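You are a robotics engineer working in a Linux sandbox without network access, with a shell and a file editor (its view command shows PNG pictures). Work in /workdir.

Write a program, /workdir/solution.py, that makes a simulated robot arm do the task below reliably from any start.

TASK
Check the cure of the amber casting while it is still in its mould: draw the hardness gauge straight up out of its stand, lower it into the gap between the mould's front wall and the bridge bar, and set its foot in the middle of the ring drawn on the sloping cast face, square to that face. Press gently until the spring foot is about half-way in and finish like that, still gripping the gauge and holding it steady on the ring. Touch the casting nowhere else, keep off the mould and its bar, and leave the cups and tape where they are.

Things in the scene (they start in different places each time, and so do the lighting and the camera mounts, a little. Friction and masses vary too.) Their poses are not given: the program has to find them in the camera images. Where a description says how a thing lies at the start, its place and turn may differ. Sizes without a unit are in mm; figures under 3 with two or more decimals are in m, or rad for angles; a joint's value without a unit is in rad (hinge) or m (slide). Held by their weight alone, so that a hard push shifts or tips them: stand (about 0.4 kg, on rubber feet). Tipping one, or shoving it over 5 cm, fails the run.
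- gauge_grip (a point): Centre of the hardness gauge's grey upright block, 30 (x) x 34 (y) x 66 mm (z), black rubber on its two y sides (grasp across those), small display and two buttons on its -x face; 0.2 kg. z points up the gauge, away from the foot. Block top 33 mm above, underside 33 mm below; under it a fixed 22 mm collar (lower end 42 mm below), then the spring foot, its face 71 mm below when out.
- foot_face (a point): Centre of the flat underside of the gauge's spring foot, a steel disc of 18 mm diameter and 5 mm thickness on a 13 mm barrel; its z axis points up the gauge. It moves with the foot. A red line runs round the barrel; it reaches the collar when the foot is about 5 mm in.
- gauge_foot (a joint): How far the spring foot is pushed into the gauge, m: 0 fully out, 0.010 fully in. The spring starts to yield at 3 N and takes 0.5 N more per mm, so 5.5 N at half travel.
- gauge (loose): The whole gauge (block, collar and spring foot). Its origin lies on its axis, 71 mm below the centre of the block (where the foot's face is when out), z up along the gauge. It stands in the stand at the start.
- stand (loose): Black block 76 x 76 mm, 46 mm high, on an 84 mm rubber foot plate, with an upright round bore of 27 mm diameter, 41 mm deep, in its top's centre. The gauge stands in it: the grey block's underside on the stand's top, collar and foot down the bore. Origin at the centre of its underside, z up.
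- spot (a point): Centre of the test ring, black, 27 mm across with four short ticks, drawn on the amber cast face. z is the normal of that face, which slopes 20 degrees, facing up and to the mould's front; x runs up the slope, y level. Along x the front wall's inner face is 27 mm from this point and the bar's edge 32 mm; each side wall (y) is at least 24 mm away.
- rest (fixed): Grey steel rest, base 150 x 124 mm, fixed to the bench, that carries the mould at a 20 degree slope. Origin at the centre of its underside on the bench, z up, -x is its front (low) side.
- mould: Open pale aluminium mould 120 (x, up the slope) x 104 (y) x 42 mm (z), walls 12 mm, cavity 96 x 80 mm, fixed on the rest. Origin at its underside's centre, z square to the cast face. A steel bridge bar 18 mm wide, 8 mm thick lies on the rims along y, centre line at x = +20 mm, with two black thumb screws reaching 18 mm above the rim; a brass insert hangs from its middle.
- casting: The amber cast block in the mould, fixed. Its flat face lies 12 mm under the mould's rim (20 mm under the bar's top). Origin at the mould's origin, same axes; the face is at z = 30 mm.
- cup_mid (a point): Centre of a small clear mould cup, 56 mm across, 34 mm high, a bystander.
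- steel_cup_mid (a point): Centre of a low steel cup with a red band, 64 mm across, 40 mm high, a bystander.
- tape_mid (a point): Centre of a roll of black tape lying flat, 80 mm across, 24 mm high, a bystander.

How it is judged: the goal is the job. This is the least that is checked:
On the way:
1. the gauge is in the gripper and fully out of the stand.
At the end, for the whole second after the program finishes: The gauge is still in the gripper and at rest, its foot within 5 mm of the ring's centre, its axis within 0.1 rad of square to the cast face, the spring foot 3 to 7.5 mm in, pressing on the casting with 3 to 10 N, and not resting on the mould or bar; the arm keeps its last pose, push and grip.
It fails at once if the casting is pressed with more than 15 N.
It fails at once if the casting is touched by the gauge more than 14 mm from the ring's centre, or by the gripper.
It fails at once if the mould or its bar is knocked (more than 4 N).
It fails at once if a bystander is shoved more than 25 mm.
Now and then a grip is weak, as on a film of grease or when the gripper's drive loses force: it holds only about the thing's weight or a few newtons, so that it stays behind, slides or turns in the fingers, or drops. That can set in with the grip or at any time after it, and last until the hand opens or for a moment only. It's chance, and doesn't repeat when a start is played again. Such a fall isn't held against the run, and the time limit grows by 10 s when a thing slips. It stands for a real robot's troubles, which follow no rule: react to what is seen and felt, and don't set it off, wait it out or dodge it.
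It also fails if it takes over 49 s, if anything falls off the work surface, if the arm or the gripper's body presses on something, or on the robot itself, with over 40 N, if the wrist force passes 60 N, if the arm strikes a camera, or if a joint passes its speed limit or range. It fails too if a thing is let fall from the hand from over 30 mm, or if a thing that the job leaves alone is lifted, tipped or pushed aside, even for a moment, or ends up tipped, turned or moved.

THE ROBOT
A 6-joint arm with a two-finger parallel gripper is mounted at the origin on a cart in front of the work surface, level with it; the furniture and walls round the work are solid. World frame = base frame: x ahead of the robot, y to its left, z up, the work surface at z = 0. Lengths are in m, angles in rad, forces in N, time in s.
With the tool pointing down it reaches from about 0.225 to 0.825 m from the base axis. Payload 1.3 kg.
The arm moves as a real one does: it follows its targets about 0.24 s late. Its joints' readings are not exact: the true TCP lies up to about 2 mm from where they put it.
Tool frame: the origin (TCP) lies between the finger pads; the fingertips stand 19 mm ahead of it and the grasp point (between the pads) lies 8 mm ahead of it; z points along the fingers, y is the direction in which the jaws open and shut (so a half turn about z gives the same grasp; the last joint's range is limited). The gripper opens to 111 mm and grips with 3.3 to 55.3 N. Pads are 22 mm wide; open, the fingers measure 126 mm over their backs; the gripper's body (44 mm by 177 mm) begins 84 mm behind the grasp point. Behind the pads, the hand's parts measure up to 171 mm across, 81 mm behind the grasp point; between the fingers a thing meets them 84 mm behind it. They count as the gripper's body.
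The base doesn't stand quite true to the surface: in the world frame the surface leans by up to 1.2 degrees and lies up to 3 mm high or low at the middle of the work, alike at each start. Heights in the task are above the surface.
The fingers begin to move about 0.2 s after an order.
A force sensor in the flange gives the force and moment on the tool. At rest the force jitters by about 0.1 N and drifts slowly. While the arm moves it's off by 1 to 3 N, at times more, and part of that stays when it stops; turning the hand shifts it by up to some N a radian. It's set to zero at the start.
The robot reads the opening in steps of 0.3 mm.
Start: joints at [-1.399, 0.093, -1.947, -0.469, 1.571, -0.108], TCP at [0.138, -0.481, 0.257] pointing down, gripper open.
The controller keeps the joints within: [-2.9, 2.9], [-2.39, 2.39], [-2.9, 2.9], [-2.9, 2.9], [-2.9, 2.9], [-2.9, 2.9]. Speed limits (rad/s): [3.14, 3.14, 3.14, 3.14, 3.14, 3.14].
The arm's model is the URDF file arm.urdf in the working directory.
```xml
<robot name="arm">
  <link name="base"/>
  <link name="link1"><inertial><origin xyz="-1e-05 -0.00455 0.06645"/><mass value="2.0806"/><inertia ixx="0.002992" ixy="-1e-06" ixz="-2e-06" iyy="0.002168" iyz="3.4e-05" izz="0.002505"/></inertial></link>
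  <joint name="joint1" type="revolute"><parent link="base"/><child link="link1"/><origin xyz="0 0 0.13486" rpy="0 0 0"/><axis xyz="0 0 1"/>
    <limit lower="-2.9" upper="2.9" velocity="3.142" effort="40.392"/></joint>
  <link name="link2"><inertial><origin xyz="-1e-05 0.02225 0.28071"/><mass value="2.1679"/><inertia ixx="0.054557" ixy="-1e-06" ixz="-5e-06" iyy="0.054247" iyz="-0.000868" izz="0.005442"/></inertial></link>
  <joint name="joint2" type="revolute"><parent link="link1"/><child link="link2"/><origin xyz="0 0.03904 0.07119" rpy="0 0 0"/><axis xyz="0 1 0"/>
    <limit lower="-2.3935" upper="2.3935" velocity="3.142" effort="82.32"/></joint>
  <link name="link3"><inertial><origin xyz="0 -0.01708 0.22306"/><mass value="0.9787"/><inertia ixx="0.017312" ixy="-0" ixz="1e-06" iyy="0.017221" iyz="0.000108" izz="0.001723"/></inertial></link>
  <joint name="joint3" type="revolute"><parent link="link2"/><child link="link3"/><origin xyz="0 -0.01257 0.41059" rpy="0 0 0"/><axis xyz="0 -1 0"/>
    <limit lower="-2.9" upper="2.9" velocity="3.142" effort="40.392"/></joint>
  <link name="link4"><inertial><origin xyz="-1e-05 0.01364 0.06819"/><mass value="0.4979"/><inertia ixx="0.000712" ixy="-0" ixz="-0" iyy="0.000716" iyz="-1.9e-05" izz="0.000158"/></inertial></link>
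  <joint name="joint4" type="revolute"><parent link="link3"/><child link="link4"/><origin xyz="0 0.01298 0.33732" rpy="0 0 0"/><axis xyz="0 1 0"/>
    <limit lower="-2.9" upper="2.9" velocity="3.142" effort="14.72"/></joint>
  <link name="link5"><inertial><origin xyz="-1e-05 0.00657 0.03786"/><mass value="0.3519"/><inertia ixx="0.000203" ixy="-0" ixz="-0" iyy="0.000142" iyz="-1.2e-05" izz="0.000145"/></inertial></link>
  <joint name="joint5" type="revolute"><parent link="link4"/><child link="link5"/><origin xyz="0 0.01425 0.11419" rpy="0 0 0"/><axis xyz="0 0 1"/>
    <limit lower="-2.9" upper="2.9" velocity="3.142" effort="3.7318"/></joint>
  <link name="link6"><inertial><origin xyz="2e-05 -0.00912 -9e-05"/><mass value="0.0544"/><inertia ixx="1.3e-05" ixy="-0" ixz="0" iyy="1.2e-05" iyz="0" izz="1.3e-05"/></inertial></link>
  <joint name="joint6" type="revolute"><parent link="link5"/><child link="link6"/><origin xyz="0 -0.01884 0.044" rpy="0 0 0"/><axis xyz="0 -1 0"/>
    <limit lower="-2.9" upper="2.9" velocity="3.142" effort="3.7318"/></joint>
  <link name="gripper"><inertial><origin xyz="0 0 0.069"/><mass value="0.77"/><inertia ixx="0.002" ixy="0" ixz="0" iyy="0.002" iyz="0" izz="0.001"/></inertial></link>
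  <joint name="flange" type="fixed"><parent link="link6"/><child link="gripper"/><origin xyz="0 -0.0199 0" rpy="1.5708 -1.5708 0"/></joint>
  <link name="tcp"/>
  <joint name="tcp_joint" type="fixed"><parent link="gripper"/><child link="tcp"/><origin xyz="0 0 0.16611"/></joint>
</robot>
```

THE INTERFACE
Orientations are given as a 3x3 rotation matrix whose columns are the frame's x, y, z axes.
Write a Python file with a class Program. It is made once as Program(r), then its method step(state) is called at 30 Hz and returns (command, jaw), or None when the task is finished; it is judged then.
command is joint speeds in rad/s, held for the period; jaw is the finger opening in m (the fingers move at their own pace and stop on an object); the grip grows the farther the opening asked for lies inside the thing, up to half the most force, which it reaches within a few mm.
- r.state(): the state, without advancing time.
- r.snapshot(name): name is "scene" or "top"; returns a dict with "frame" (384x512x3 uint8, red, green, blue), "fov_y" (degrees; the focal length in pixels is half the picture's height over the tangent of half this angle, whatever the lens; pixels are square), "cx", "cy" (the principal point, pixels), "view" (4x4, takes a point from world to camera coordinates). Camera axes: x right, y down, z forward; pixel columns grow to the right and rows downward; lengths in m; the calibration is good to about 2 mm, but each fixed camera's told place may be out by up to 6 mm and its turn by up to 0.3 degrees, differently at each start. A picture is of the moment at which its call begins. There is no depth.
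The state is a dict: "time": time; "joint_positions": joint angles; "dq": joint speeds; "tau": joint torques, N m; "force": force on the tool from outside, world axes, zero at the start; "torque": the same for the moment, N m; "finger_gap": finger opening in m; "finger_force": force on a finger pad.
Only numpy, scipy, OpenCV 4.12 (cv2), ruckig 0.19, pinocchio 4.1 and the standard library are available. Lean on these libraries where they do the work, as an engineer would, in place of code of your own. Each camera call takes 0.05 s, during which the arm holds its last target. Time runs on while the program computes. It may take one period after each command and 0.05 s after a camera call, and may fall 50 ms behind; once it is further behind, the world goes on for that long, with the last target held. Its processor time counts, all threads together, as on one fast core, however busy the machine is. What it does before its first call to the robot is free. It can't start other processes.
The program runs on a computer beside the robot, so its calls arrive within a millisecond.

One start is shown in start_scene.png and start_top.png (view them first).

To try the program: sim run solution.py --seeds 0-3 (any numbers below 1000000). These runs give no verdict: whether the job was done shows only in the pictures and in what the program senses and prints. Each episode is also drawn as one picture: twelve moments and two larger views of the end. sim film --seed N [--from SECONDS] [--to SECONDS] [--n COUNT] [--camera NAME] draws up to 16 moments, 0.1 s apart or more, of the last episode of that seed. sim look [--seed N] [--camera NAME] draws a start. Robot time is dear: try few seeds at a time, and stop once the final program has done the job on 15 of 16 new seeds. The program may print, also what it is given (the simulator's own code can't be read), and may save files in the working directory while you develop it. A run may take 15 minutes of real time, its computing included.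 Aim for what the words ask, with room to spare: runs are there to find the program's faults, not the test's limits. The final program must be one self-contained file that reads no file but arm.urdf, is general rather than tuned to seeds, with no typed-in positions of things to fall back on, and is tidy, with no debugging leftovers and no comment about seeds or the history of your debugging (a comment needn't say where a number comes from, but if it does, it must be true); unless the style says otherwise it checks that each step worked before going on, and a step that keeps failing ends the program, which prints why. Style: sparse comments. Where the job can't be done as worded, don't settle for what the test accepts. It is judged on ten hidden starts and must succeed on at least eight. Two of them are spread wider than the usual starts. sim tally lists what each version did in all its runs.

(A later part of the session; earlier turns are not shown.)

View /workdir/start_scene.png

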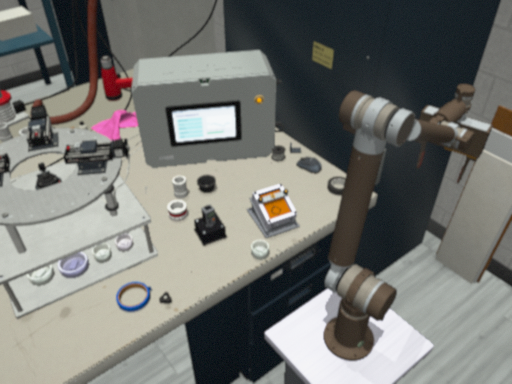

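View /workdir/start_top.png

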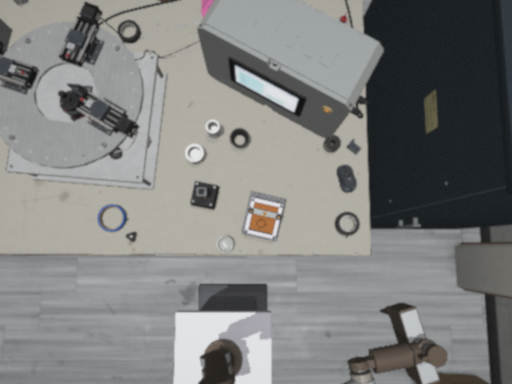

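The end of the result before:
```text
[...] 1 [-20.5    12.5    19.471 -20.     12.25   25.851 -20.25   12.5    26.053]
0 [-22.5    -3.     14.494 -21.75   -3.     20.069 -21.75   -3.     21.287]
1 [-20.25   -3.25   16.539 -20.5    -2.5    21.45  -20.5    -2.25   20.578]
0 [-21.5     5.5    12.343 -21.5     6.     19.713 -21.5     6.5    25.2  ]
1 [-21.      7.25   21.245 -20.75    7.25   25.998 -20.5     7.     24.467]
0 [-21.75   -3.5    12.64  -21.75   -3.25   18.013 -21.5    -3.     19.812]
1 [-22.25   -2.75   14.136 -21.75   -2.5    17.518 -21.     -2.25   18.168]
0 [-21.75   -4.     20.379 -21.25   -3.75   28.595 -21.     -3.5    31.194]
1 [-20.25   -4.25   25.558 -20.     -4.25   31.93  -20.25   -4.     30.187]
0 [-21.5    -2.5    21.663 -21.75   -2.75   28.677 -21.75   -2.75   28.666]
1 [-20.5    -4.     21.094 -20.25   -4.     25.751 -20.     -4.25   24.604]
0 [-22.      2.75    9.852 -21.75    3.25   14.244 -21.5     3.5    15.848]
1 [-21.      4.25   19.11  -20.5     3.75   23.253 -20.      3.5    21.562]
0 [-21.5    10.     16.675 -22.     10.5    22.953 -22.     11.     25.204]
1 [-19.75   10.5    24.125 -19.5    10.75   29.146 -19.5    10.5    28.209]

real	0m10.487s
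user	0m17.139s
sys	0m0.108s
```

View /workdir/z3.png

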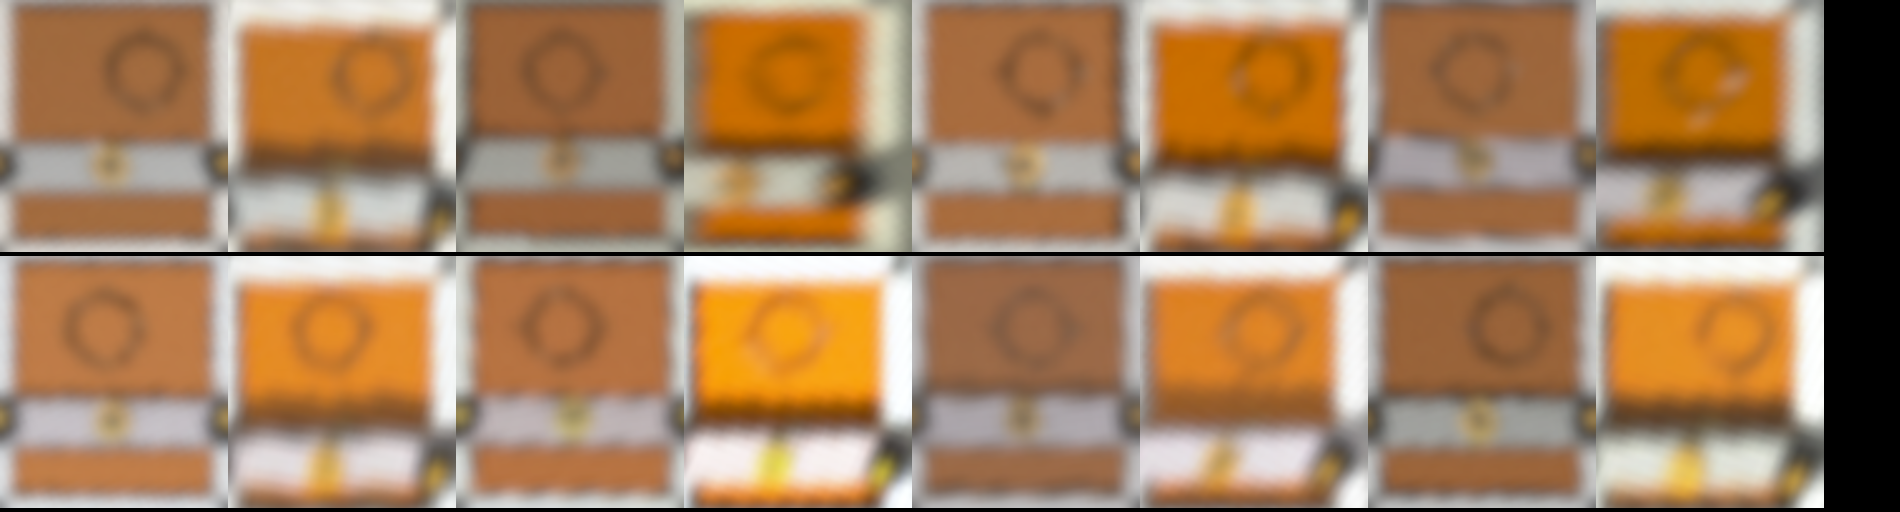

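```bash
cd /workdir; cat > solution.py <<'E'
"""Press a hardness gauge onto the ring on a sloping casting.

Poses come from fitting rendered models to both cameras. The cameras' mounting
errors are taken out by looking at the hand. Models are in mm, all else in SI.
"""
import cv2
import numpy as np
import pinocchio as pin
import ruckig
from scipy.optimize import least_squares

cv2.setNumThreads(1)

MM = 1e-3
DT = 1 / 30
CAMERAS = ("top", "scene")
SUBPIXELS = 4
BLUR = 0.85

SLOPE = np.radians(20)
FACE_HEIGHT = 0.06
RING_X = -0.021
FOOT = 0.071
SEAT = 0.079
PRELOAD, SPRING, HALF_WAY = 3.0, 500.0, 0.005
GRIP_DEPTH = 0.004
JAW_OPEN, JAW_SHUT = 0.07, 0.02
CARRY = 0.135
HOVER = 0.035
# speed and acceleration along the path, then for turning
FREE, LOADED, CLOSE = (0.5, 1.2, 1.5, 4.0), (0.3, 0.7, 1.0, 2.5), (0.1, 0.4, 0.5, 1.5)


class Failure(Exception):
    pass


def pose(p=(0, 0, 0), yaw=0.0, pitch=0.0, roll=0.0):
    T = np.eye(4)
    T[:3, :3] = pin.rpy.rpyToMatrix(float(roll), float(pitch), float(yaw))
    T[:3, 3] = p
    return T


def apply(T, points):
    return np.asarray(points) @ T[:3, :3].T + T[:3, 3]


def corners(x, y, z):
    return np.array([[a, b, c] for a in x for b in y for c in z]) * MM


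def angle(a, b):
    return np.arctan2(np.linalg.norm(np.cross(a, b)), a @ b)


inv = np.linalg.inv
DOWN = pose(roll=np.pi)


# ---------------------------------------------------------------- models
# A face is (vertices, outward normal, label); faces of one label share a colour.

LABELS = {"background": 0}


class Shape:
    """Faces, painted in the order given."""

    def __init__(self, faces):
        self.vertices = np.vstack([f[0] for f in faces]) * MM
        self.normals = np.array([f[1] for f in faces], float)
        ends = np.cumsum([0] + [len(f[0]) for f in faces])
        self.spans = list(zip(ends[:-1], ends[1:]))
        self.offsets = (self.normals * self.vertices[ends[:-1]]).sum(1)
        self.labels = [LABELS.setdefault(f[2], len(LABELS)) for f in faces]


def rect(axis, sign, at, a, b, label):
    flat = np.array([[a[0], b[0]], [a[1], b[0]], [a[1], b[1]], [a[0], b[1]]], float)
    return [(np.insert(flat, axis, at, 1), sign * np.eye(3)[axis], label)]


def circle(x, y, r, n=12):
    t = np.arange(n) * 2 * np.pi / n
    return np.c_[x + r * np.cos(t), y + r * np.sin(t)]


def disc(x, y, z, r, label):
    return [(np.insert(circle(x, y, r), 2, z, 1), (0, 0, 1), label)]


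def prism(outline, z, label, smooth=False, upper=None):
    """The outline runs anticlockwise; `upper` replaces it at the top."""
    a = np.insert(np.array(outline, float), 2, z[0], 1)
    b = np.insert(np.array(outline if upper is None else upper, float), 2, z[1], 1)
    sides = [(np.array([a[i - 1], a[i], b[i], b[i - 1]]), np.cross(a[i] - a[i - 1], b[i] - a[i]),
              label if smooth else f"{label}{i}") for i in range(len(a))]
    return sides + [(a, (0, 0, -1), label + " under"), (b, (0, 0, 1), label + " over")]


def oblong(x, y):
    return [(x[0], y[0]), (x[1], y[0]), (x[1], y[1]), (x[0], y[1])]


def box(x, y, z, label):
    return prism(oblong(x, y), z, label)


def body_model():
    faces = box((-22, 22), (-88.5, 88.5), (-166, -84.5), "body")
    cuts = (-83, -62, -40, 0, 40, 62, 83)
    for y in zip(cuts, cuts[1:]):
        faces += rect(2, -1, -166, (-20, 20), y, f"plate{y}")
    return Shape(faces)


def finger_model(side):
    root, tip = (oblong((-11, 11), sorted(side * np.array(y))) for y in ((3, 11), (0, 5.5)))
    return Shape(prism(root, (-84, 19), f"finger{side}", upper=tip))


def block_model():
    x, y, c = 14.2, 16.6, 3.2
    outline = [(x, c - y), (x, y - c), (x - c, y), (c - x, y), (-x, y - c), (-x, c - y), (c - x, -y), (x - c, -y)]
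    faces = prism(outline, (-33, 31), "block") + rect(2, 1, 34.5, (-8, 8), (-9, 9), "cap")
    for side in (-1, 1):
        faces += rect(1, side, side * y, (-10, 10), (-20, 19), f"rubber{side}")
    faces += rect(0, -1, -x, (-12, 12), (2, 17), "display")
    faces += rect(0, -1, -16, (-11, -3), (-11, -2), "orange") + rect(0, -1, -16, (3, 11), (-11, -2), "button")
    return Shape(faces)


def stand_model():
    faces = box((-41.6, 41.6), (-41.6, 41.6), (0, 4.5), "feet") + box((-37.3, 37.3), (-37.3, 37.3), (4.5, 46.5), "stand")
    for x in (-30, 30):
        for y in (-30, 30):
            faces += disc(x, y, 47.5, 4.2, "screw")
    return Shape(faces)


def mould_model():
    """Origin at the centre of the cast face."""
    faces = box((-60, 60), (-52, 52), (-30, 12), "wall")[:4]
    faces += rect(2, 1, 0, (-48, 48), (-40, 40), "amber") + rect(2, 1, 0, (7.5, 32.5), (-40, 40), "shade")
    for s in (-1, 1):
        faces += rect(0, -s, 47.5 * s, (-40, 40), (0, 12), f"end{s}")
        faces += rect(1, -s, 39.6 * s, (-48, 48), (0, 12), f"side{s}")
    for s in (-1, 1):
        faces += rect(2, 1, 12, (47.5 * s, 60.5 * s), (-52, 52), "rim")
        faces += rect(2, 1, 12, (-48, 48), (39.6 * s, 52 * s), "rim")
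        faces += disc(54.5 * s, 47, 12, 3.6, "hole") + disc(54.5 * s, -47, 12, 3.6, "hole")
    faces += box((11, 29), (-51, 51), (12, 20), "bar") + disc(20, 0, 22, 7.4, "insert")
    for s in (-1, 1):
        faces += prism(circle(20, 45.3 * s, 7.8), (20, 29), "thumb", True) + disc(20, 45.3 * s, 30.5, 4, "brass")
    return Shape(faces)


BODY, BLOCK, STAND, MOULD = body_model(), block_model(), stand_model(), mould_model()
FINGERS = {side: finger_model(side) for side in (-1, 1)}
COLLAR = Shape(prism(circle(0, 0, 11), (-42, -33), "collar", True))
PLUNGER = Shape(prism(circle(0, 0, 9), (-71, -66), "foot", True) + prism(circle(0, 0, 6.5), (-66, -42), "barrel", True))


def gauge_parts(G, eye, pressed=0.0):
    parts = [(PLUNGER, G @ pose((0, 0, pressed))), (COLLAR, G), (BLOCK, G)]
    return parts if apply(inv(G), eye)[2] > -0.04 else parts[::-1]


def hand_parts(T, gap, eye, held=()):
    near = 1 if apply(inv(T), eye)[1] > 0 else -1
    back, front = ((FINGERS[s], T @ pose((0, s * gap / 2, 0))) for s in (-near, near))
    return [back, *held, front, (BODY, T)]


# ---------------------------------------------------------------- vision

class Camera:
    def __init__(self, shot):
        self.focal = shot["frame"].shape[0] / 2 / np.tan(np.radians(shot["fov_y"]) / 2)
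        self.centre = np.array([shot["cx"], shot["cy"]])
        self.told = np.array(shot["view"])
        self.sightings = []
        self.set_error(np.zeros(6))

    def set_error(self, e):
        self.view = pose(e[:3], *e[3:]) @ self.told
        self.eye = inv(self.view)[:3, 3]

    def project(self, points):
        p = apply(self.view, points)
        return self.centre + self.focal * p[..., :2] / p[..., 2:]

    def at_height(self, pixel, z):
        ray = np.r_[(pixel - self.centre) / self.focal, 1] @ self.view[:3, :3]
        return self.eye + ray * (z - self.eye[2]) / ray[2]

    def calibrate(self, point, pixel):
        """Refit the mounting error to all sightings; the newest counts most."""
        self.sightings.append((point, pixel))
        points, pixels = map(np.array, zip(*self.sightings))
        noise = np.full((len(points), 1), 0.3)
        noise[-1] = 0.15

        def residual(e):
            self.set_error(e * 0.004)
            return np.r_[((self.project(points) - pixels) / noise).ravel(), e]

        residual(least_squares(residual, np.zeros(6), loss="soft_l1", f_scale=2).x)


def triangulate(cameras, pixels):
    """Returns the point and its largest reprojection error."""
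    def residual(p):
        return np.concatenate([c.project(p) - u for c, u in zip(cameras, pixels)])

    best = least_squares(residual, cameras[0].at_height(pixels[0], FACE_HEIGHT), method="lm")
    return best.x, np.abs(best.fun).max()


class Patch:
    """The part of a picture round some points, to be compared with rendered models."""

    def __init__(self, camera, image, points, pad, empty=None):
        self.camera = camera
        pixels = camera.project(points)
        size = np.array(image.shape[1::-1])
        self.origin = np.clip(pixels.min(0) - pad, 0, size - 12).astype(int)
        end = np.clip(pixels.max(0) + pad + 1, self.origin + 12, size).astype(int)
        self.w, self.h = end - self.origin
        cut = np.s_[self.origin[1]:end[1], self.origin[0]:end[0]]
        self.image = image[cut]
        self.empty = np.ones_like(self.image) if empty is None else empty[cut] + 10
        self.mask = np.ones((self.h, self.w), np.float32)
        rows, cols = np.indices((self.h * SUBPIXELS, self.w * SUBPIXELS)) // SUBPIXELS
        self.cell = rows * self.w + cols

    def hide(self, capsules):
        for a, b, radius in capsules:
            ends = np.rint(self.camera.project([a, b]) - self.origin).astype(int).tolist()
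            depth = apply(self.camera.view, [a, b])[:, 2].min()
            cv2.line(self.mask, ends[0], ends[1], 0, int(2 * radius * self.camera.focal / depth) + 2)

    def draw(self, parts, shift=(0, 0)):
        labels = np.zeros(self.cell.shape, np.uint8)
        for shape, T in parts:
            pixels = self.camera.project(apply(T, shape.vertices)) + shift - self.origin
            fixed = np.rint(((pixels + 0.5) * SUBPIXELS - 0.5) * 16).astype(np.int32)
            eye = (self.camera.eye - T[:3, 3]) @ T[:3, :3]
            for i in np.flatnonzero(shape.normals @ eye > shape.offsets):
                cv2.fillConvexPoly(labels, fixed[slice(*shape.spans[i])], shape.labels[i], cv2.LINE_8, 4)
        return labels

    def soften(self, fine):
        coarse = cv2.resize(fine, (self.w, self.h), interpolation=cv2.INTER_AREA)
        return cv2.GaussianBlur(coarse.astype(np.float32), (0, 0), BLUR)

    def paint(self, labels):
        rgba = self.soften(cv2.LUT(cv2.merge([labels] * 4), self.palette))
        return rgba[..., :3] + rgba[..., 3:] / 255 * self.background

    def learn(self, labels, spread=1.2):
        """Fit the faces' colours and the light on the background; returns the misfit."""
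        used = np.union1d(np.flatnonzero(np.bincount(labels.ravel())), [0, 255])
        n = len(used)
        index = np.zeros(256, int)
        index[used] = np.arange(n)
        cover = np.bincount((self.cell * n + index[labels]).ravel(), minlength=self.h * self.w * n)
        cover = cv2.GaussianBlur(cover.reshape(self.h, self.w, n).astype(np.float32) / SUBPIXELS ** 2, (0, 0), BLUR)
        outside = cover[..., 0] > 0.97
        known = (outside * self.mask + np.float32(1e-6))[..., None]
        gain = np.dstack([known * (self.image + 10) / self.empty, known])
        gain = cv2.GaussianBlur(gain, (0, 0), spread) + 1e-3 * cv2.GaussianBlur(gain, (0, 0), 4)
        self.background = self.empty * gain[..., :3] / gain[..., 3:] - 10

        A = cover[..., 1:].reshape(-1, n - 1)
        y = (self.image - cover[..., :1] * self.background).reshape(-1, 3)
        weight = inside = (self.mask * ~outside).ravel()
        for _ in range(2):
            Aw = A * weight[:, None]
            mean = (Aw.T @ self.image.reshape(-1, 3) + 0.08) / (Aw.sum(0)[:, None] + 1e-3)
            colours = np.clip(np.linalg.solve(Aw.T @ A + 0.02 * np.eye(n - 1), Aw.T @ y + 0.02 * mean), 0, 255)
            error = ((y - A @ colours) ** 2).mean(1) / 12 ** 2
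            weight = inside / (1 + error)
        self.palette = np.full((256, 1, 4), (80, 80, 80, 0), np.uint8)
        self.palette[used[1:], 0, :3] = np.rint(colours)
        self.palette[0] = (0, 0, 0, 255)
        self.weight = np.sqrt(weight).reshape(self.h, self.w, 1).astype(np.float32)
        loss = np.log1p(error)
        self.misfit = inside @ loss / inside.sum() if inside.sum() > 30 else np.inf
        return self.mask.ravel() @ loss


def best_of(patches, draw, candidates, spread=3.0):
    return np.array(min(candidates, key=lambda x: sum(p.learn(draw(p, np.array(x)), spread) for p in patches)), float)


def refine(patches, draw, start, steps, rounds=8, prior=None):
    """Robust Gauss-Newton on the picture; `steps` are about half a pixel each."""
    x, steps = np.array(start, float), np.array(steps, float)
    centre, sigma = (x.copy(), 10 * steps) if prior is None else prior
    pull = np.diag((steps / sigma) ** 2)
    for _ in range(rounds):
        H, g = pull.copy(), pull @ ((centre - x) / steps)
        for p in patches:
            labels = draw(p, x)
            p.learn(labels)
            scale = p.weight / 40
            J = np.array([((p.paint(draw(p, x + d)) - p.paint(draw(p, x - d))) * scale).ravel() / 2
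                          for d in np.diag(steps)])
            H += J @ J.T
            g += J @ ((p.image - p.paint(labels)) * scale).ravel()
        move = np.linalg.solve(H, g)
        x += 1.4 * steps * move / max(1, np.abs(move).max() / 2)
        if np.abs(move).max() < 0.07:
            break
    return x


def best_shift(patch, parts, reach):
    def draw(p, shift):
        return p.draw(parts, shift)

    span = np.arange(-reach, reach + 0.1, 1.5)
    return refine([patch], draw, best_of([patch], draw, [(u, v) for u in span for v in span]), (0.4, 0.4))


def in_reach(p):
    return p[0] > 0.2 and np.hypot(p[0], p[1]) < 0.8


def spot_stand(camera, image):
    """Rough pose of the stand from above."""
    middle = camera.at_height(camera.centre, 0)
    patch = Patch(camera, image, middle + corners((-60, 60), (-60, 60), (0,)), 0)
    found = []
    for yaw in np.radians(range(0, 90, 10)):
        labels = patch.draw([(STAND, pose(middle, yaw))])
        template = patch.soften(np.isin(labels, (0, LABELS["screw"])).astype(np.uint8) * 255)
        score = cv2.matchTemplate(image.mean(2), template, cv2.TM_CCOEFF_NORMED)
        for _ in range(4):
            _, value, _, at = cv2.minMaxLoc(score)
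            p = camera.at_height(at + camera.project(middle + (0, 0, 0.03)) - patch.origin, 0.03)
            if in_reach(p) and value > 0.65:
                found.append((value, p[0], p[1], yaw))
            cv2.circle(score, at, 15, 0, -1)
    if not found:
        raise Failure("the stand is not in sight")
    _, x, y, yaw = max(found)
    return np.array([x, y, 0]), yaw


def spot_mould(camera, image):
    """Rough pose of the cast face from its two amber parts, either side of the bar."""
    hsv = cv2.cvtColor(image.astype(np.uint8), cv2.COLOR_RGB2HSV)
    for saturation in (115, 95, 140, 75):
        amber = cv2.inRange(hsv, (5, saturation, 70), (26, 255, 255))
        _, _, stats, centres = cv2.connectedComponentsWithStats(amber, connectivity=4)
        blobs = [(area, camera.at_height(c, FACE_HEIGHT)) for area, c in zip(stats[1:, 4], centres[1:]) if area > 25]
        blobs = sorted((b for b in blobs if in_reach(b[1])), key=lambda b: -b[0])
        for area, front in blobs:
            for other, back in blobs:
                d = back - front
                if 180 < area < 600 and other < area / 2 and 0.04 < np.linalg.norm(d) < 0.07:
                    return front + 0.018 * d / np.linalg.norm(d), np.arctan2(d[1], d[0])
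    raise Failure("the casting is not in sight")


def align(patches, parts, position):
    """Image shifts that put a model on its picture, and the position that the first view suggests."""
    top, scene = patches
    shift = best_shift(top, parts(position), 3)
    position = top.camera.at_height(top.camera.project(position) + shift, position[2])
    return position, np.r_[0, 0, best_shift(scene, parts(position), 6)]


def shifted(patches, p, x):
    return x[:2] if p is patches[0] else x[2:4]


def locate_stand(cameras, images, position, yaw):
    """Poses of the stand and of the gauge in it."""
    around = position + corners((-55, 55), (-55, 55), (0, 100))
    patches = [Patch(c, im, around, 6) for c, im in zip(cameras, images)]
    position, shifts = align(patches, lambda p: [(STAND, pose(p, yaw)), (BLOCK, pose(p + (0, 0, SEAT)))], position)

    def poses(x):
        return pose(position, x[4]), pose(position + (x[6], x[7], SEAT), x[5])

    def draw(p, x):
        return p.draw(zip((STAND, BLOCK), poses(x)), shifted(patches, p, x))

    steps = [0.4] * 4 + [0.03, 0.08, MM, MM]
    x = refine(patches, draw, np.r_[shifts, yaw, 0, 0, 0], steps, 3)
    x = best_of(patches, draw, [np.r_[x[:5], a, 0, 0] for a in np.radians(range(-180, 180, 15))], 1.2)
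    x = refine(patches, draw, x, steps)
    stand, gauge = poses(x)
    key = apply(gauge, (0, 0, -0.01))
    point, miss = triangulate(cameras, [p.camera.project(key) + shifted(patches, p, x) for p in patches])
    if miss > 1.5 or patches[0].misfit > 0.8:
        raise Failure("the two views of the gauge do not agree")
    return pose(point - key) @ stand, pose(point - key) @ gauge


def locate_ring(cameras, images, position, yaw):
    """The ring's centre in each picture, and the mould's yaw."""
    around = apply(pose(position, yaw, -SLOPE), corners((-60, 60), (-52, 52), (0, 20)))
    patches = [Patch(c, im, around, 8) for c, im in zip(cameras, images)]
    position, shifts = align(patches, lambda p: [(MOULD, pose(p, yaw, -SLOPE))], position)

    def draw(p, x):
        return p.draw([(MOULD, pose(position, x[4], -SLOPE))], shifted(patches, p, x))

    x = refine(patches, draw, np.r_[shifts, yaw], [0.4] * 4 + [0.02])

    def pixels(p, points):
        return p.camera.project(apply(pose(position, x[4], -SLOPE), points)) + shifted(patches, p, x)

    def brightness(p, radius):
        points = centres[:, None] + np.insert(circle(0, 0, radius, 48), 2, 0, 1)
        at = (pixels(p, points) - p.origin).astype(np.float32)
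        return cv2.remap(p.image[..., :2].sum(2), at, None, cv2.INTER_CUBIC)

    centres = corners((RING_X / MM,), np.arange(-19, 19.1, 0.25), (0,))
    darkness = sum(np.clip(np.minimum(brightness(p, 0.008), brightness(p, 0.018)) - brightness(p, 0.013), -10, 40).mean(1)
                   for p in patches) / len(patches)
    if darkness.max() < 6:
        raise Failure("no ring is seen on the casting")
    return [pixels(p, centres[darkness.argmax()]) for p in patches], x[4]


# ---------------------------------------------------------------- arm

class Arm:
    def __init__(self):
        self.model = pin.buildModelFromUrdf("arm.urdf")
        self.data = self.model.createData()
        self.tcp = self.model.getFrameId("tcp")

    def forward(self, q):
        pin.framesForwardKinematics(self.model, self.data, q)
        return self.data.oMf[self.tcp].homogeneous.copy()

    def inverse(self, T, q):
        """The joints nearest q that reach T, or None."""
        for _ in range(40):
            now = self.forward(q)
            error = np.r_[T[:3, 3] - now[:3, 3], pin.log3(T[:3, :3] @ now[:3, :3].T)]
            if np.abs(error).max() < 1e-6:
                return q if (np.abs(q) < self.model.upperPositionLimit - 0.05).all() else None
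            J = pin.computeFrameJacobian(self.model, self.data, q, self.tcp, pin.LOCAL_WORLD_ALIGNED)
            step = np.linalg.solve(J.T @ J + 1e-6 * np.eye(6), J.T @ error)
            q = q + step / max(1, np.abs(step).max() / 0.3)
        return None

    def capsules(self, q):
        """Rough outline of the wrist and forearm."""
        chain = [apply(self.forward(q), (0, 0, -0.18))] + [self.data.oMi[i].translation.copy() for i in (6, 5, 4, 3, 2)]
        return list(zip(chain, chain[1:], (0.027, 0.03, 0.036, 0.05, 0.06)))

    def line(self, q, goal, limits):
        """Joint targets, one per period, along a straight line; None if out of reach."""
        start = self.forward(q)
        travel, turn = goal[:3, 3] - start[:3, 3], pin.log3(goal[:3, :3] @ start[:3, :3].T)
        size = np.maximum([np.linalg.norm(travel), np.linalg.norm(turn)], 1e-4)
        speed, acceleration = (np.reshape(limits, (2, 2)) / size[:, None]).min(0)
        request, timing = ruckig.InputParameter(1), ruckig.Trajectory(1)
        request.current_position, request.target_position = [0.0], [1.0]
        request.max_velocity, request.max_acceleration, request.max_jerk = [speed], [acceleration], [8 * acceleration]
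        ruckig.Ruckig(1).calculate(request, timing)
        path = []
        for t in np.arange(DT, timing.duration + DT, DT):
            s = timing.at_time(min(t, timing.duration))[0][0]
            T = pose(start[:3, 3] + s * travel)
            T[:3, :3] = pin.exp3(s * turn) @ start[:3, :3]
            before, q = q, self.inverse(T, q)
            if q is None or np.abs(q - before).max() > 2.7 * DT:
                return None
            path.append(q)
        return path


# ---------------------------------------------------------------- task

class Program:
    def __init__(self, r):
        self.robot = r
        self.arm = Arm()
        self.jaw = JAW_OPEN
        self.script = self.run()

    def step(self, state):
        self.state = state
        try:
            speeds = next(self.script, None)
        except Failure as why:
            print(f"Stopped at {state['time']:.1f} s: {why}")
            return None
        return None if speeds is None else (speeds, self.jaw)

    def report(self, text):
        print(f"{self.state['time']:5.1f} s  {text}")

    # motion

    def tool(self):
        return self.arm.forward(self.state["joint_positions"])

    def holding(self):
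        return self.state["finger_gap"] > 0.027

    def aim(self, q):
        speeds, self.target = (q - self.target) / DT, q
        return speeds

    def wait(self, seconds):
        """Hold still; returns the mean force."""
        forces = []
        for _ in range(round(seconds / DT)):
            yield np.zeros(6)
            forces.append(self.state["force"])
        return np.mean(forces, 0)

    def settle(self):
        yield from self.wait(0.3)
        for _ in range(20):
            if np.abs(self.state["dq"]).max() < 0.006:
                break
            yield np.zeros(6)

    def move(self, goal, limits):
        path = self.arm.line(self.target, goal, limits)
        if path is None:
            raise Failure(f"cannot reach {goal[:3, 3].round(3)}")
        for q in path:
            yield self.aim(q)

    def resync(self):
        """At rest, take out any offset between the summed commands and the joints."""
        self.state = self.robot.state()
        self.target = self.state["joint_positions"].copy()

    # looking

    def look(self):
        self.state = self.robot.state()
        self.shots = [self.robot.snapshot(name) for name in CAMERAS]
        self.images = [shot["frame"].astype(np.float32) for shot in self.shots]

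    def patch(self, k, points, pad):
        patch = Patch(self.cameras[k], self.images[k], points, pad, self.empty[k])
        patch.hide(self.arm.capsules(self.state["joint_positions"]))
        return patch

    def calibrate(self):
        """Correct both cameras by where they see the hand."""
        T = self.tool()
        point = apply(T, (0, 0, -0.155))
        for k, camera in enumerate(self.cameras):
            reach = 1.5 if camera.sightings else 7.5
            patch = self.patch(k, apply(T, corners((-22, 22), (-88, 88), (-166, -125))), reach + 4)
            shift = best_shift(patch, [(BODY, T)], reach)
            if patch.misfit < 0.9:
                camera.calibrate(point, camera.project(point) + shift)
            elif not camera.sightings:
                raise Failure(f"the {CAMERAS[k]} camera does not see the hand")

    def inspect(self, pressed=0.0):
        """Measure how the gauge sits in the fingers; returns whether it has moved there."""
        T, gap, before = self.tool(), self.state["finger_gap"], self.grip
        around = apply(T @ before, corners((-35, 35), (-17, 17), (-95, 40)))
        patches = [self.patch(k, around, 4) for k in range(2)]

        def grip(x):
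            return pose((0, 0, 0.008), pitch=x[2]) @ pose((x[0], 0, x[1] - 0.008)) @ before

        def draw(p, x):
            return p.draw(hand_parts(T, gap, p.camera.eye, gauge_parts(T @ grip(x), p.camera.eye, pressed)))

        steps = (0.0015, 0.0015, 0.03)
        x = refine(patches, draw, np.zeros(3), steps)
        self.seen = x, apply(grip(x), (0, 0, -FOOT)) - apply(before, (0, 0, -FOOT)), [p.misfit for p in patches]
        return False

    # the job

    def survey(self):
        self.target = self.state["joint_positions"].copy()
        self.look()
        self.cameras, self.empty = [Camera(shot) for shot in self.shots], self.images
        top = self.cameras[0]
        stand, stand_yaw = spot_stand(top, self.empty[0])
        face, face_yaw = spot_mould(top, self.empty[0])
        stand_pixel, face_pixel = top.project([stand, face])
        yield from self.move(pose(stand + (0, 0, 0.17)) @ DOWN, FREE)
        yield from self.settle()
        self.look()
        self.calibrate()
        self.stand, gauge = locate_stand(self.cameras, self.empty, top.at_height(stand_pixel, 0), stand_yaw)
        self.ring_pixels, self.mould_yaw = locate_ring(self.cameras, self.empty, top.at_height(face_pixel, FACE_HEIGHT), face_yaw)
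        self.resync()
        return gauge

    def ring(self):
        centre, miss = triangulate(self.cameras, self.ring_pixels)
        if miss > 1.5:
            raise Failure("the two views of the ring do not agree")
        return pose(centre, self.mould_yaw, -SLOPE)

    def pick(self, gauge):
        yaw = (np.arctan2(gauge[1, 0], gauge[0, 0]) + np.pi / 2) % np.pi - np.pi / 2
        grasp = pose(gauge[:3, 3] + (0, 0, 0.008 - GRIP_DEPTH), yaw) @ DOWN
        yield from self.move(pose((0, 0, 0.065)) @ grasp, FREE)
        yield from self.move(grasp, CLOSE)
        yield from self.settle()
        self.jaw = JAW_SHUT
        yield from self.wait(0.9)
        self.grip = inv(self.tool()) @ gauge
        self.grip[1, 3] = 0
        self.grip[:3, :3] = (DOWN if self.grip[0, 0] > 0 else DOWN @ pose(yaw=np.pi))[:3, :3]
        yield from self.move(pose((0, 0, CARRY)) @ grasp, LOADED)
        yield from self.settle()
        self.look()
        self.calibrate()
        self.inspect()

    def over_ring(self, height):
        """Tool pose that holds the foot square over the ring, turned so that the scene camera sees the gauge."""
        ring = self.ring()
        sight = -apply(inv(ring), self.cameras[1].eye)
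        turn = np.arctan2(sight[1], sight[0]) + 0.8 + (0 if self.grip[0, 0] > 0 else np.pi)
        return ring @ pose((0, 0, FOOT + height), turn) @ inv(self.grip)

    def foot_in_ring(self):
        return apply(inv(self.ring()) @ self.tool() @ self.grip, (0, 0, -FOOT))

    def press(self):
        normal = self.ring()[:3, 2]
        yield from self.move(self.over_ring(0.007), CLOSE)
        yield from self.settle()
        zero = yield from self.wait(0.3)
        start = self.arm.forward(self.target)
        sunk = 0
        while (self.state["force"] - zero) @ normal < 5.0 and sunk < 0.018:
            sunk += 0.005 * DT
            yield self.aim(self.arm.inverse(pose(-sunk * normal) @ start, self.target))
        yield from self.wait(1.5)

    def run(self):
        gauge = yield from self.survey()
        yield from self.pick(gauge)
        yield from self.move(self.over_ring(0.085), LOADED)
        yield from self.move(self.over_ring(HOVER), LOADED)
        yield from self.settle()
        self.look()
        self.calibrate()
        self.inspect()
        self.resync()
        yield from self.press()
        self.look()
        self.calibrate()
        self.inspect(HALF_WAY)
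E
cat > t1.py <<'E'
import pickle,glob,time,numpy as np
from solution import *
np.set_printoptions(precision=4,suppress=True,linewidth=170)
for f in sorted(glob.glob('d/c*.pkl')):
    d=pickle.load(open(f,'rb')); cams=[Camera(d[n][0]) for n in CAMERAS]; ims=[d[n][0]['frame'].astype(np.float32) for n in CAMERAS]
    t=time.process_time(); s=spot_stand(cams[0],ims[0]); m=spot_mould(cams[0],ims[0]); t1=time.process_time()
    px,yaw=locate_ring(cams,ims,*m); print(triangulate(cams,px),yaw,end=' ')
    try: S,G=locate_stand(cams,ims,*s); print(G[:3,3],np.arctan2(G[1,0],G[0,0]),end=' ')
    except Failure as e: print(e,end=' ')
    print(t1-t,time.process_time()-t1)
E
OMP_NUM_THREADS=1 python3 t1.py
cat > dev.py <<'E'
import sys,pickle,os; sys.path.insert(0,'/workdir')
import numpy as np, solution as S
np.set_printoptions(precision=4,suppress=True,linewidth=170)
class Program(S.Program):
    def __init__(s,r): super().__init__(r); s.log=[]; s.looks=[]
    def look(s):
        super().look(); s.looks.append(dict(state=s.state,shots=s.shots,grip=getattr(s,'grip',None)))
    def calibrate(s):
        b=[c.project(S.apply(s.tool(),(0,0,-.155))) for c in s.cameras]; super().calibrate()
        print('  cal %.1f'%s.state['time'],*[c.sightings[-1][1]-u for c,u in zip(s.cameras,b)],s.ring()[:3,3] if hasattr(s,'mould_yaw') else '')
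        s.looks[-1]['views']=[c.view.copy() for c in s.cameras]
    def inspect(s,*a):
        o=super().inspect(*a); print('  insp',o,*getattr(s,'seen',()),'foot',s.foot_in_ring()*1e3); return o
    def step(s,st):
        o=super().step(st); s.log.append((st,s.target.copy(),s.jaw))
        if o is None:
            name='d/run_%d.pkl'%int(abs(s.looks[0]['shots'][0]['view'][0,3])*1e6); print(name,'stand',getattr(s,'stand',np.eye(4))[:3,3])
            pickle.dump(dict(log=s.log,looks=s.looks,ring=s.ring(),stand=s.stand,px=s.ring_pixels),open(name,'wb'))
        return o
E
sim run dev.py --seeds 0-0
```

```text
(array([ 0.5449, -0.2154,  0.0497]), np.float64(1.4471672847578247)) -0.4915857158926943 [0.4629 0.0546 0.0655] 0.5048937351719084 0.060027496000000014 0.5209907500000001
(array([ 0.5378, -0.1796,  0.0646]), np.float64(0.12364661860368642)) 0.44672556884954695 [0.4619 0.0596 0.0789] 0.07247317015524177 0.04740376699999993 0.545479679
(array([ 0.5408, -0.1913,  0.0448]), np.float64(0.0065705433104881195)) -0.4118687992102737 [0.5328 0.1649 0.0614] -0.021865293044826484 0.04814293699999994 0.516390358
(array([ 0.4549, -0.2064,  0.061 ]), np.float64(0.914044344425804)) 0.08508885064593014 [0.5213 0.1447 0.074 ] 0.06342538726160034 0.04871356800000015 0.5518763829999997
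(array([ 0.5404, -0.1844,  0.0648]), np.float64(0.5758440115338885)) -0.42242227504163365 [0.4818 0.173  0.0752] 0.8090516917217714 0.04906027700000015 0.53303973
(array([ 0.4998, -0.0544,  0.0623]), np.float64(0.8013176108947562)) -0.2127527716888001 [0.4221 0.1679 0.075 ] 0.49846470552935596 0.04747225699999991 0.5576626890000003
(array([ 0.5113, -0.1647,  0.0635]), np.float64(1.0621369333625807)) -0.12380138853875225 [0.4149 0.1394 0.077 ] -0.1947283390949754 0.04684021599999966 0.5302573979999998
(array([ 0.5791, -0.1769,  0.0501]), np.float64(0.7795899211369033)) -0.27309502219679027 [0.4346 0.0524 0.0655] -0.23055919833934357 0.04783617699999976 0.5201841099999998
seed 0: ran (19.52 s, 1.16 s of it while the program computed)
  peaks (forces smoothed over 0.04 s; joint_speed as a share of its limit): {'wrist_N': 2.37, 'joint_speed': 0.43}
  printed:
      cal 2.6 [-0.0375 -1.4103] [2.9188 1.4486] 
      cal 8.5 [ 0.0305 -0.1317] [-0.0071 -0.2616] [ 0.5434 -0.2103  0.058 ]
      insp False [0.0039 0.0001 0.108 ] [ 0.0112  0.     -0.0008] [np.float64(0.5123682300645996), np.float64(0.20475491664881168)] foot [-159.8204  198.2156  141.9501]
      cal 11.4 [-0.0797  0.5436] [-0.0876  0.589 ] [ 0.5442 -0.2108  0.0592]
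      insp False [-0.0027 -0.0055 -0.0558] [-0.0061  0.     -0.0057] [np.float64(0.15334650004469355), np.float64(0.20456185607211688)] foot [-1.4539  0.1943 34.3154]
      cal 18.1 [0.0547 0.0734] [0.0967 0.1288] [ 0.5443 -0.2106  0.0597]
      insp False [-0.0062 -0.002   0.0415] [-0.0035  0.     -0.0018] [np.float64(0.16059823892034716), np.float64(0.14719756269885542)] foot [ -0.0099  -0.4452 -11.4856]
    d/run_79756.pkl stand [ 0.463   0.0578 -0.0056]
seed 0 drawn, picture: /workdir/pics/film_10_0.png
1 run
```

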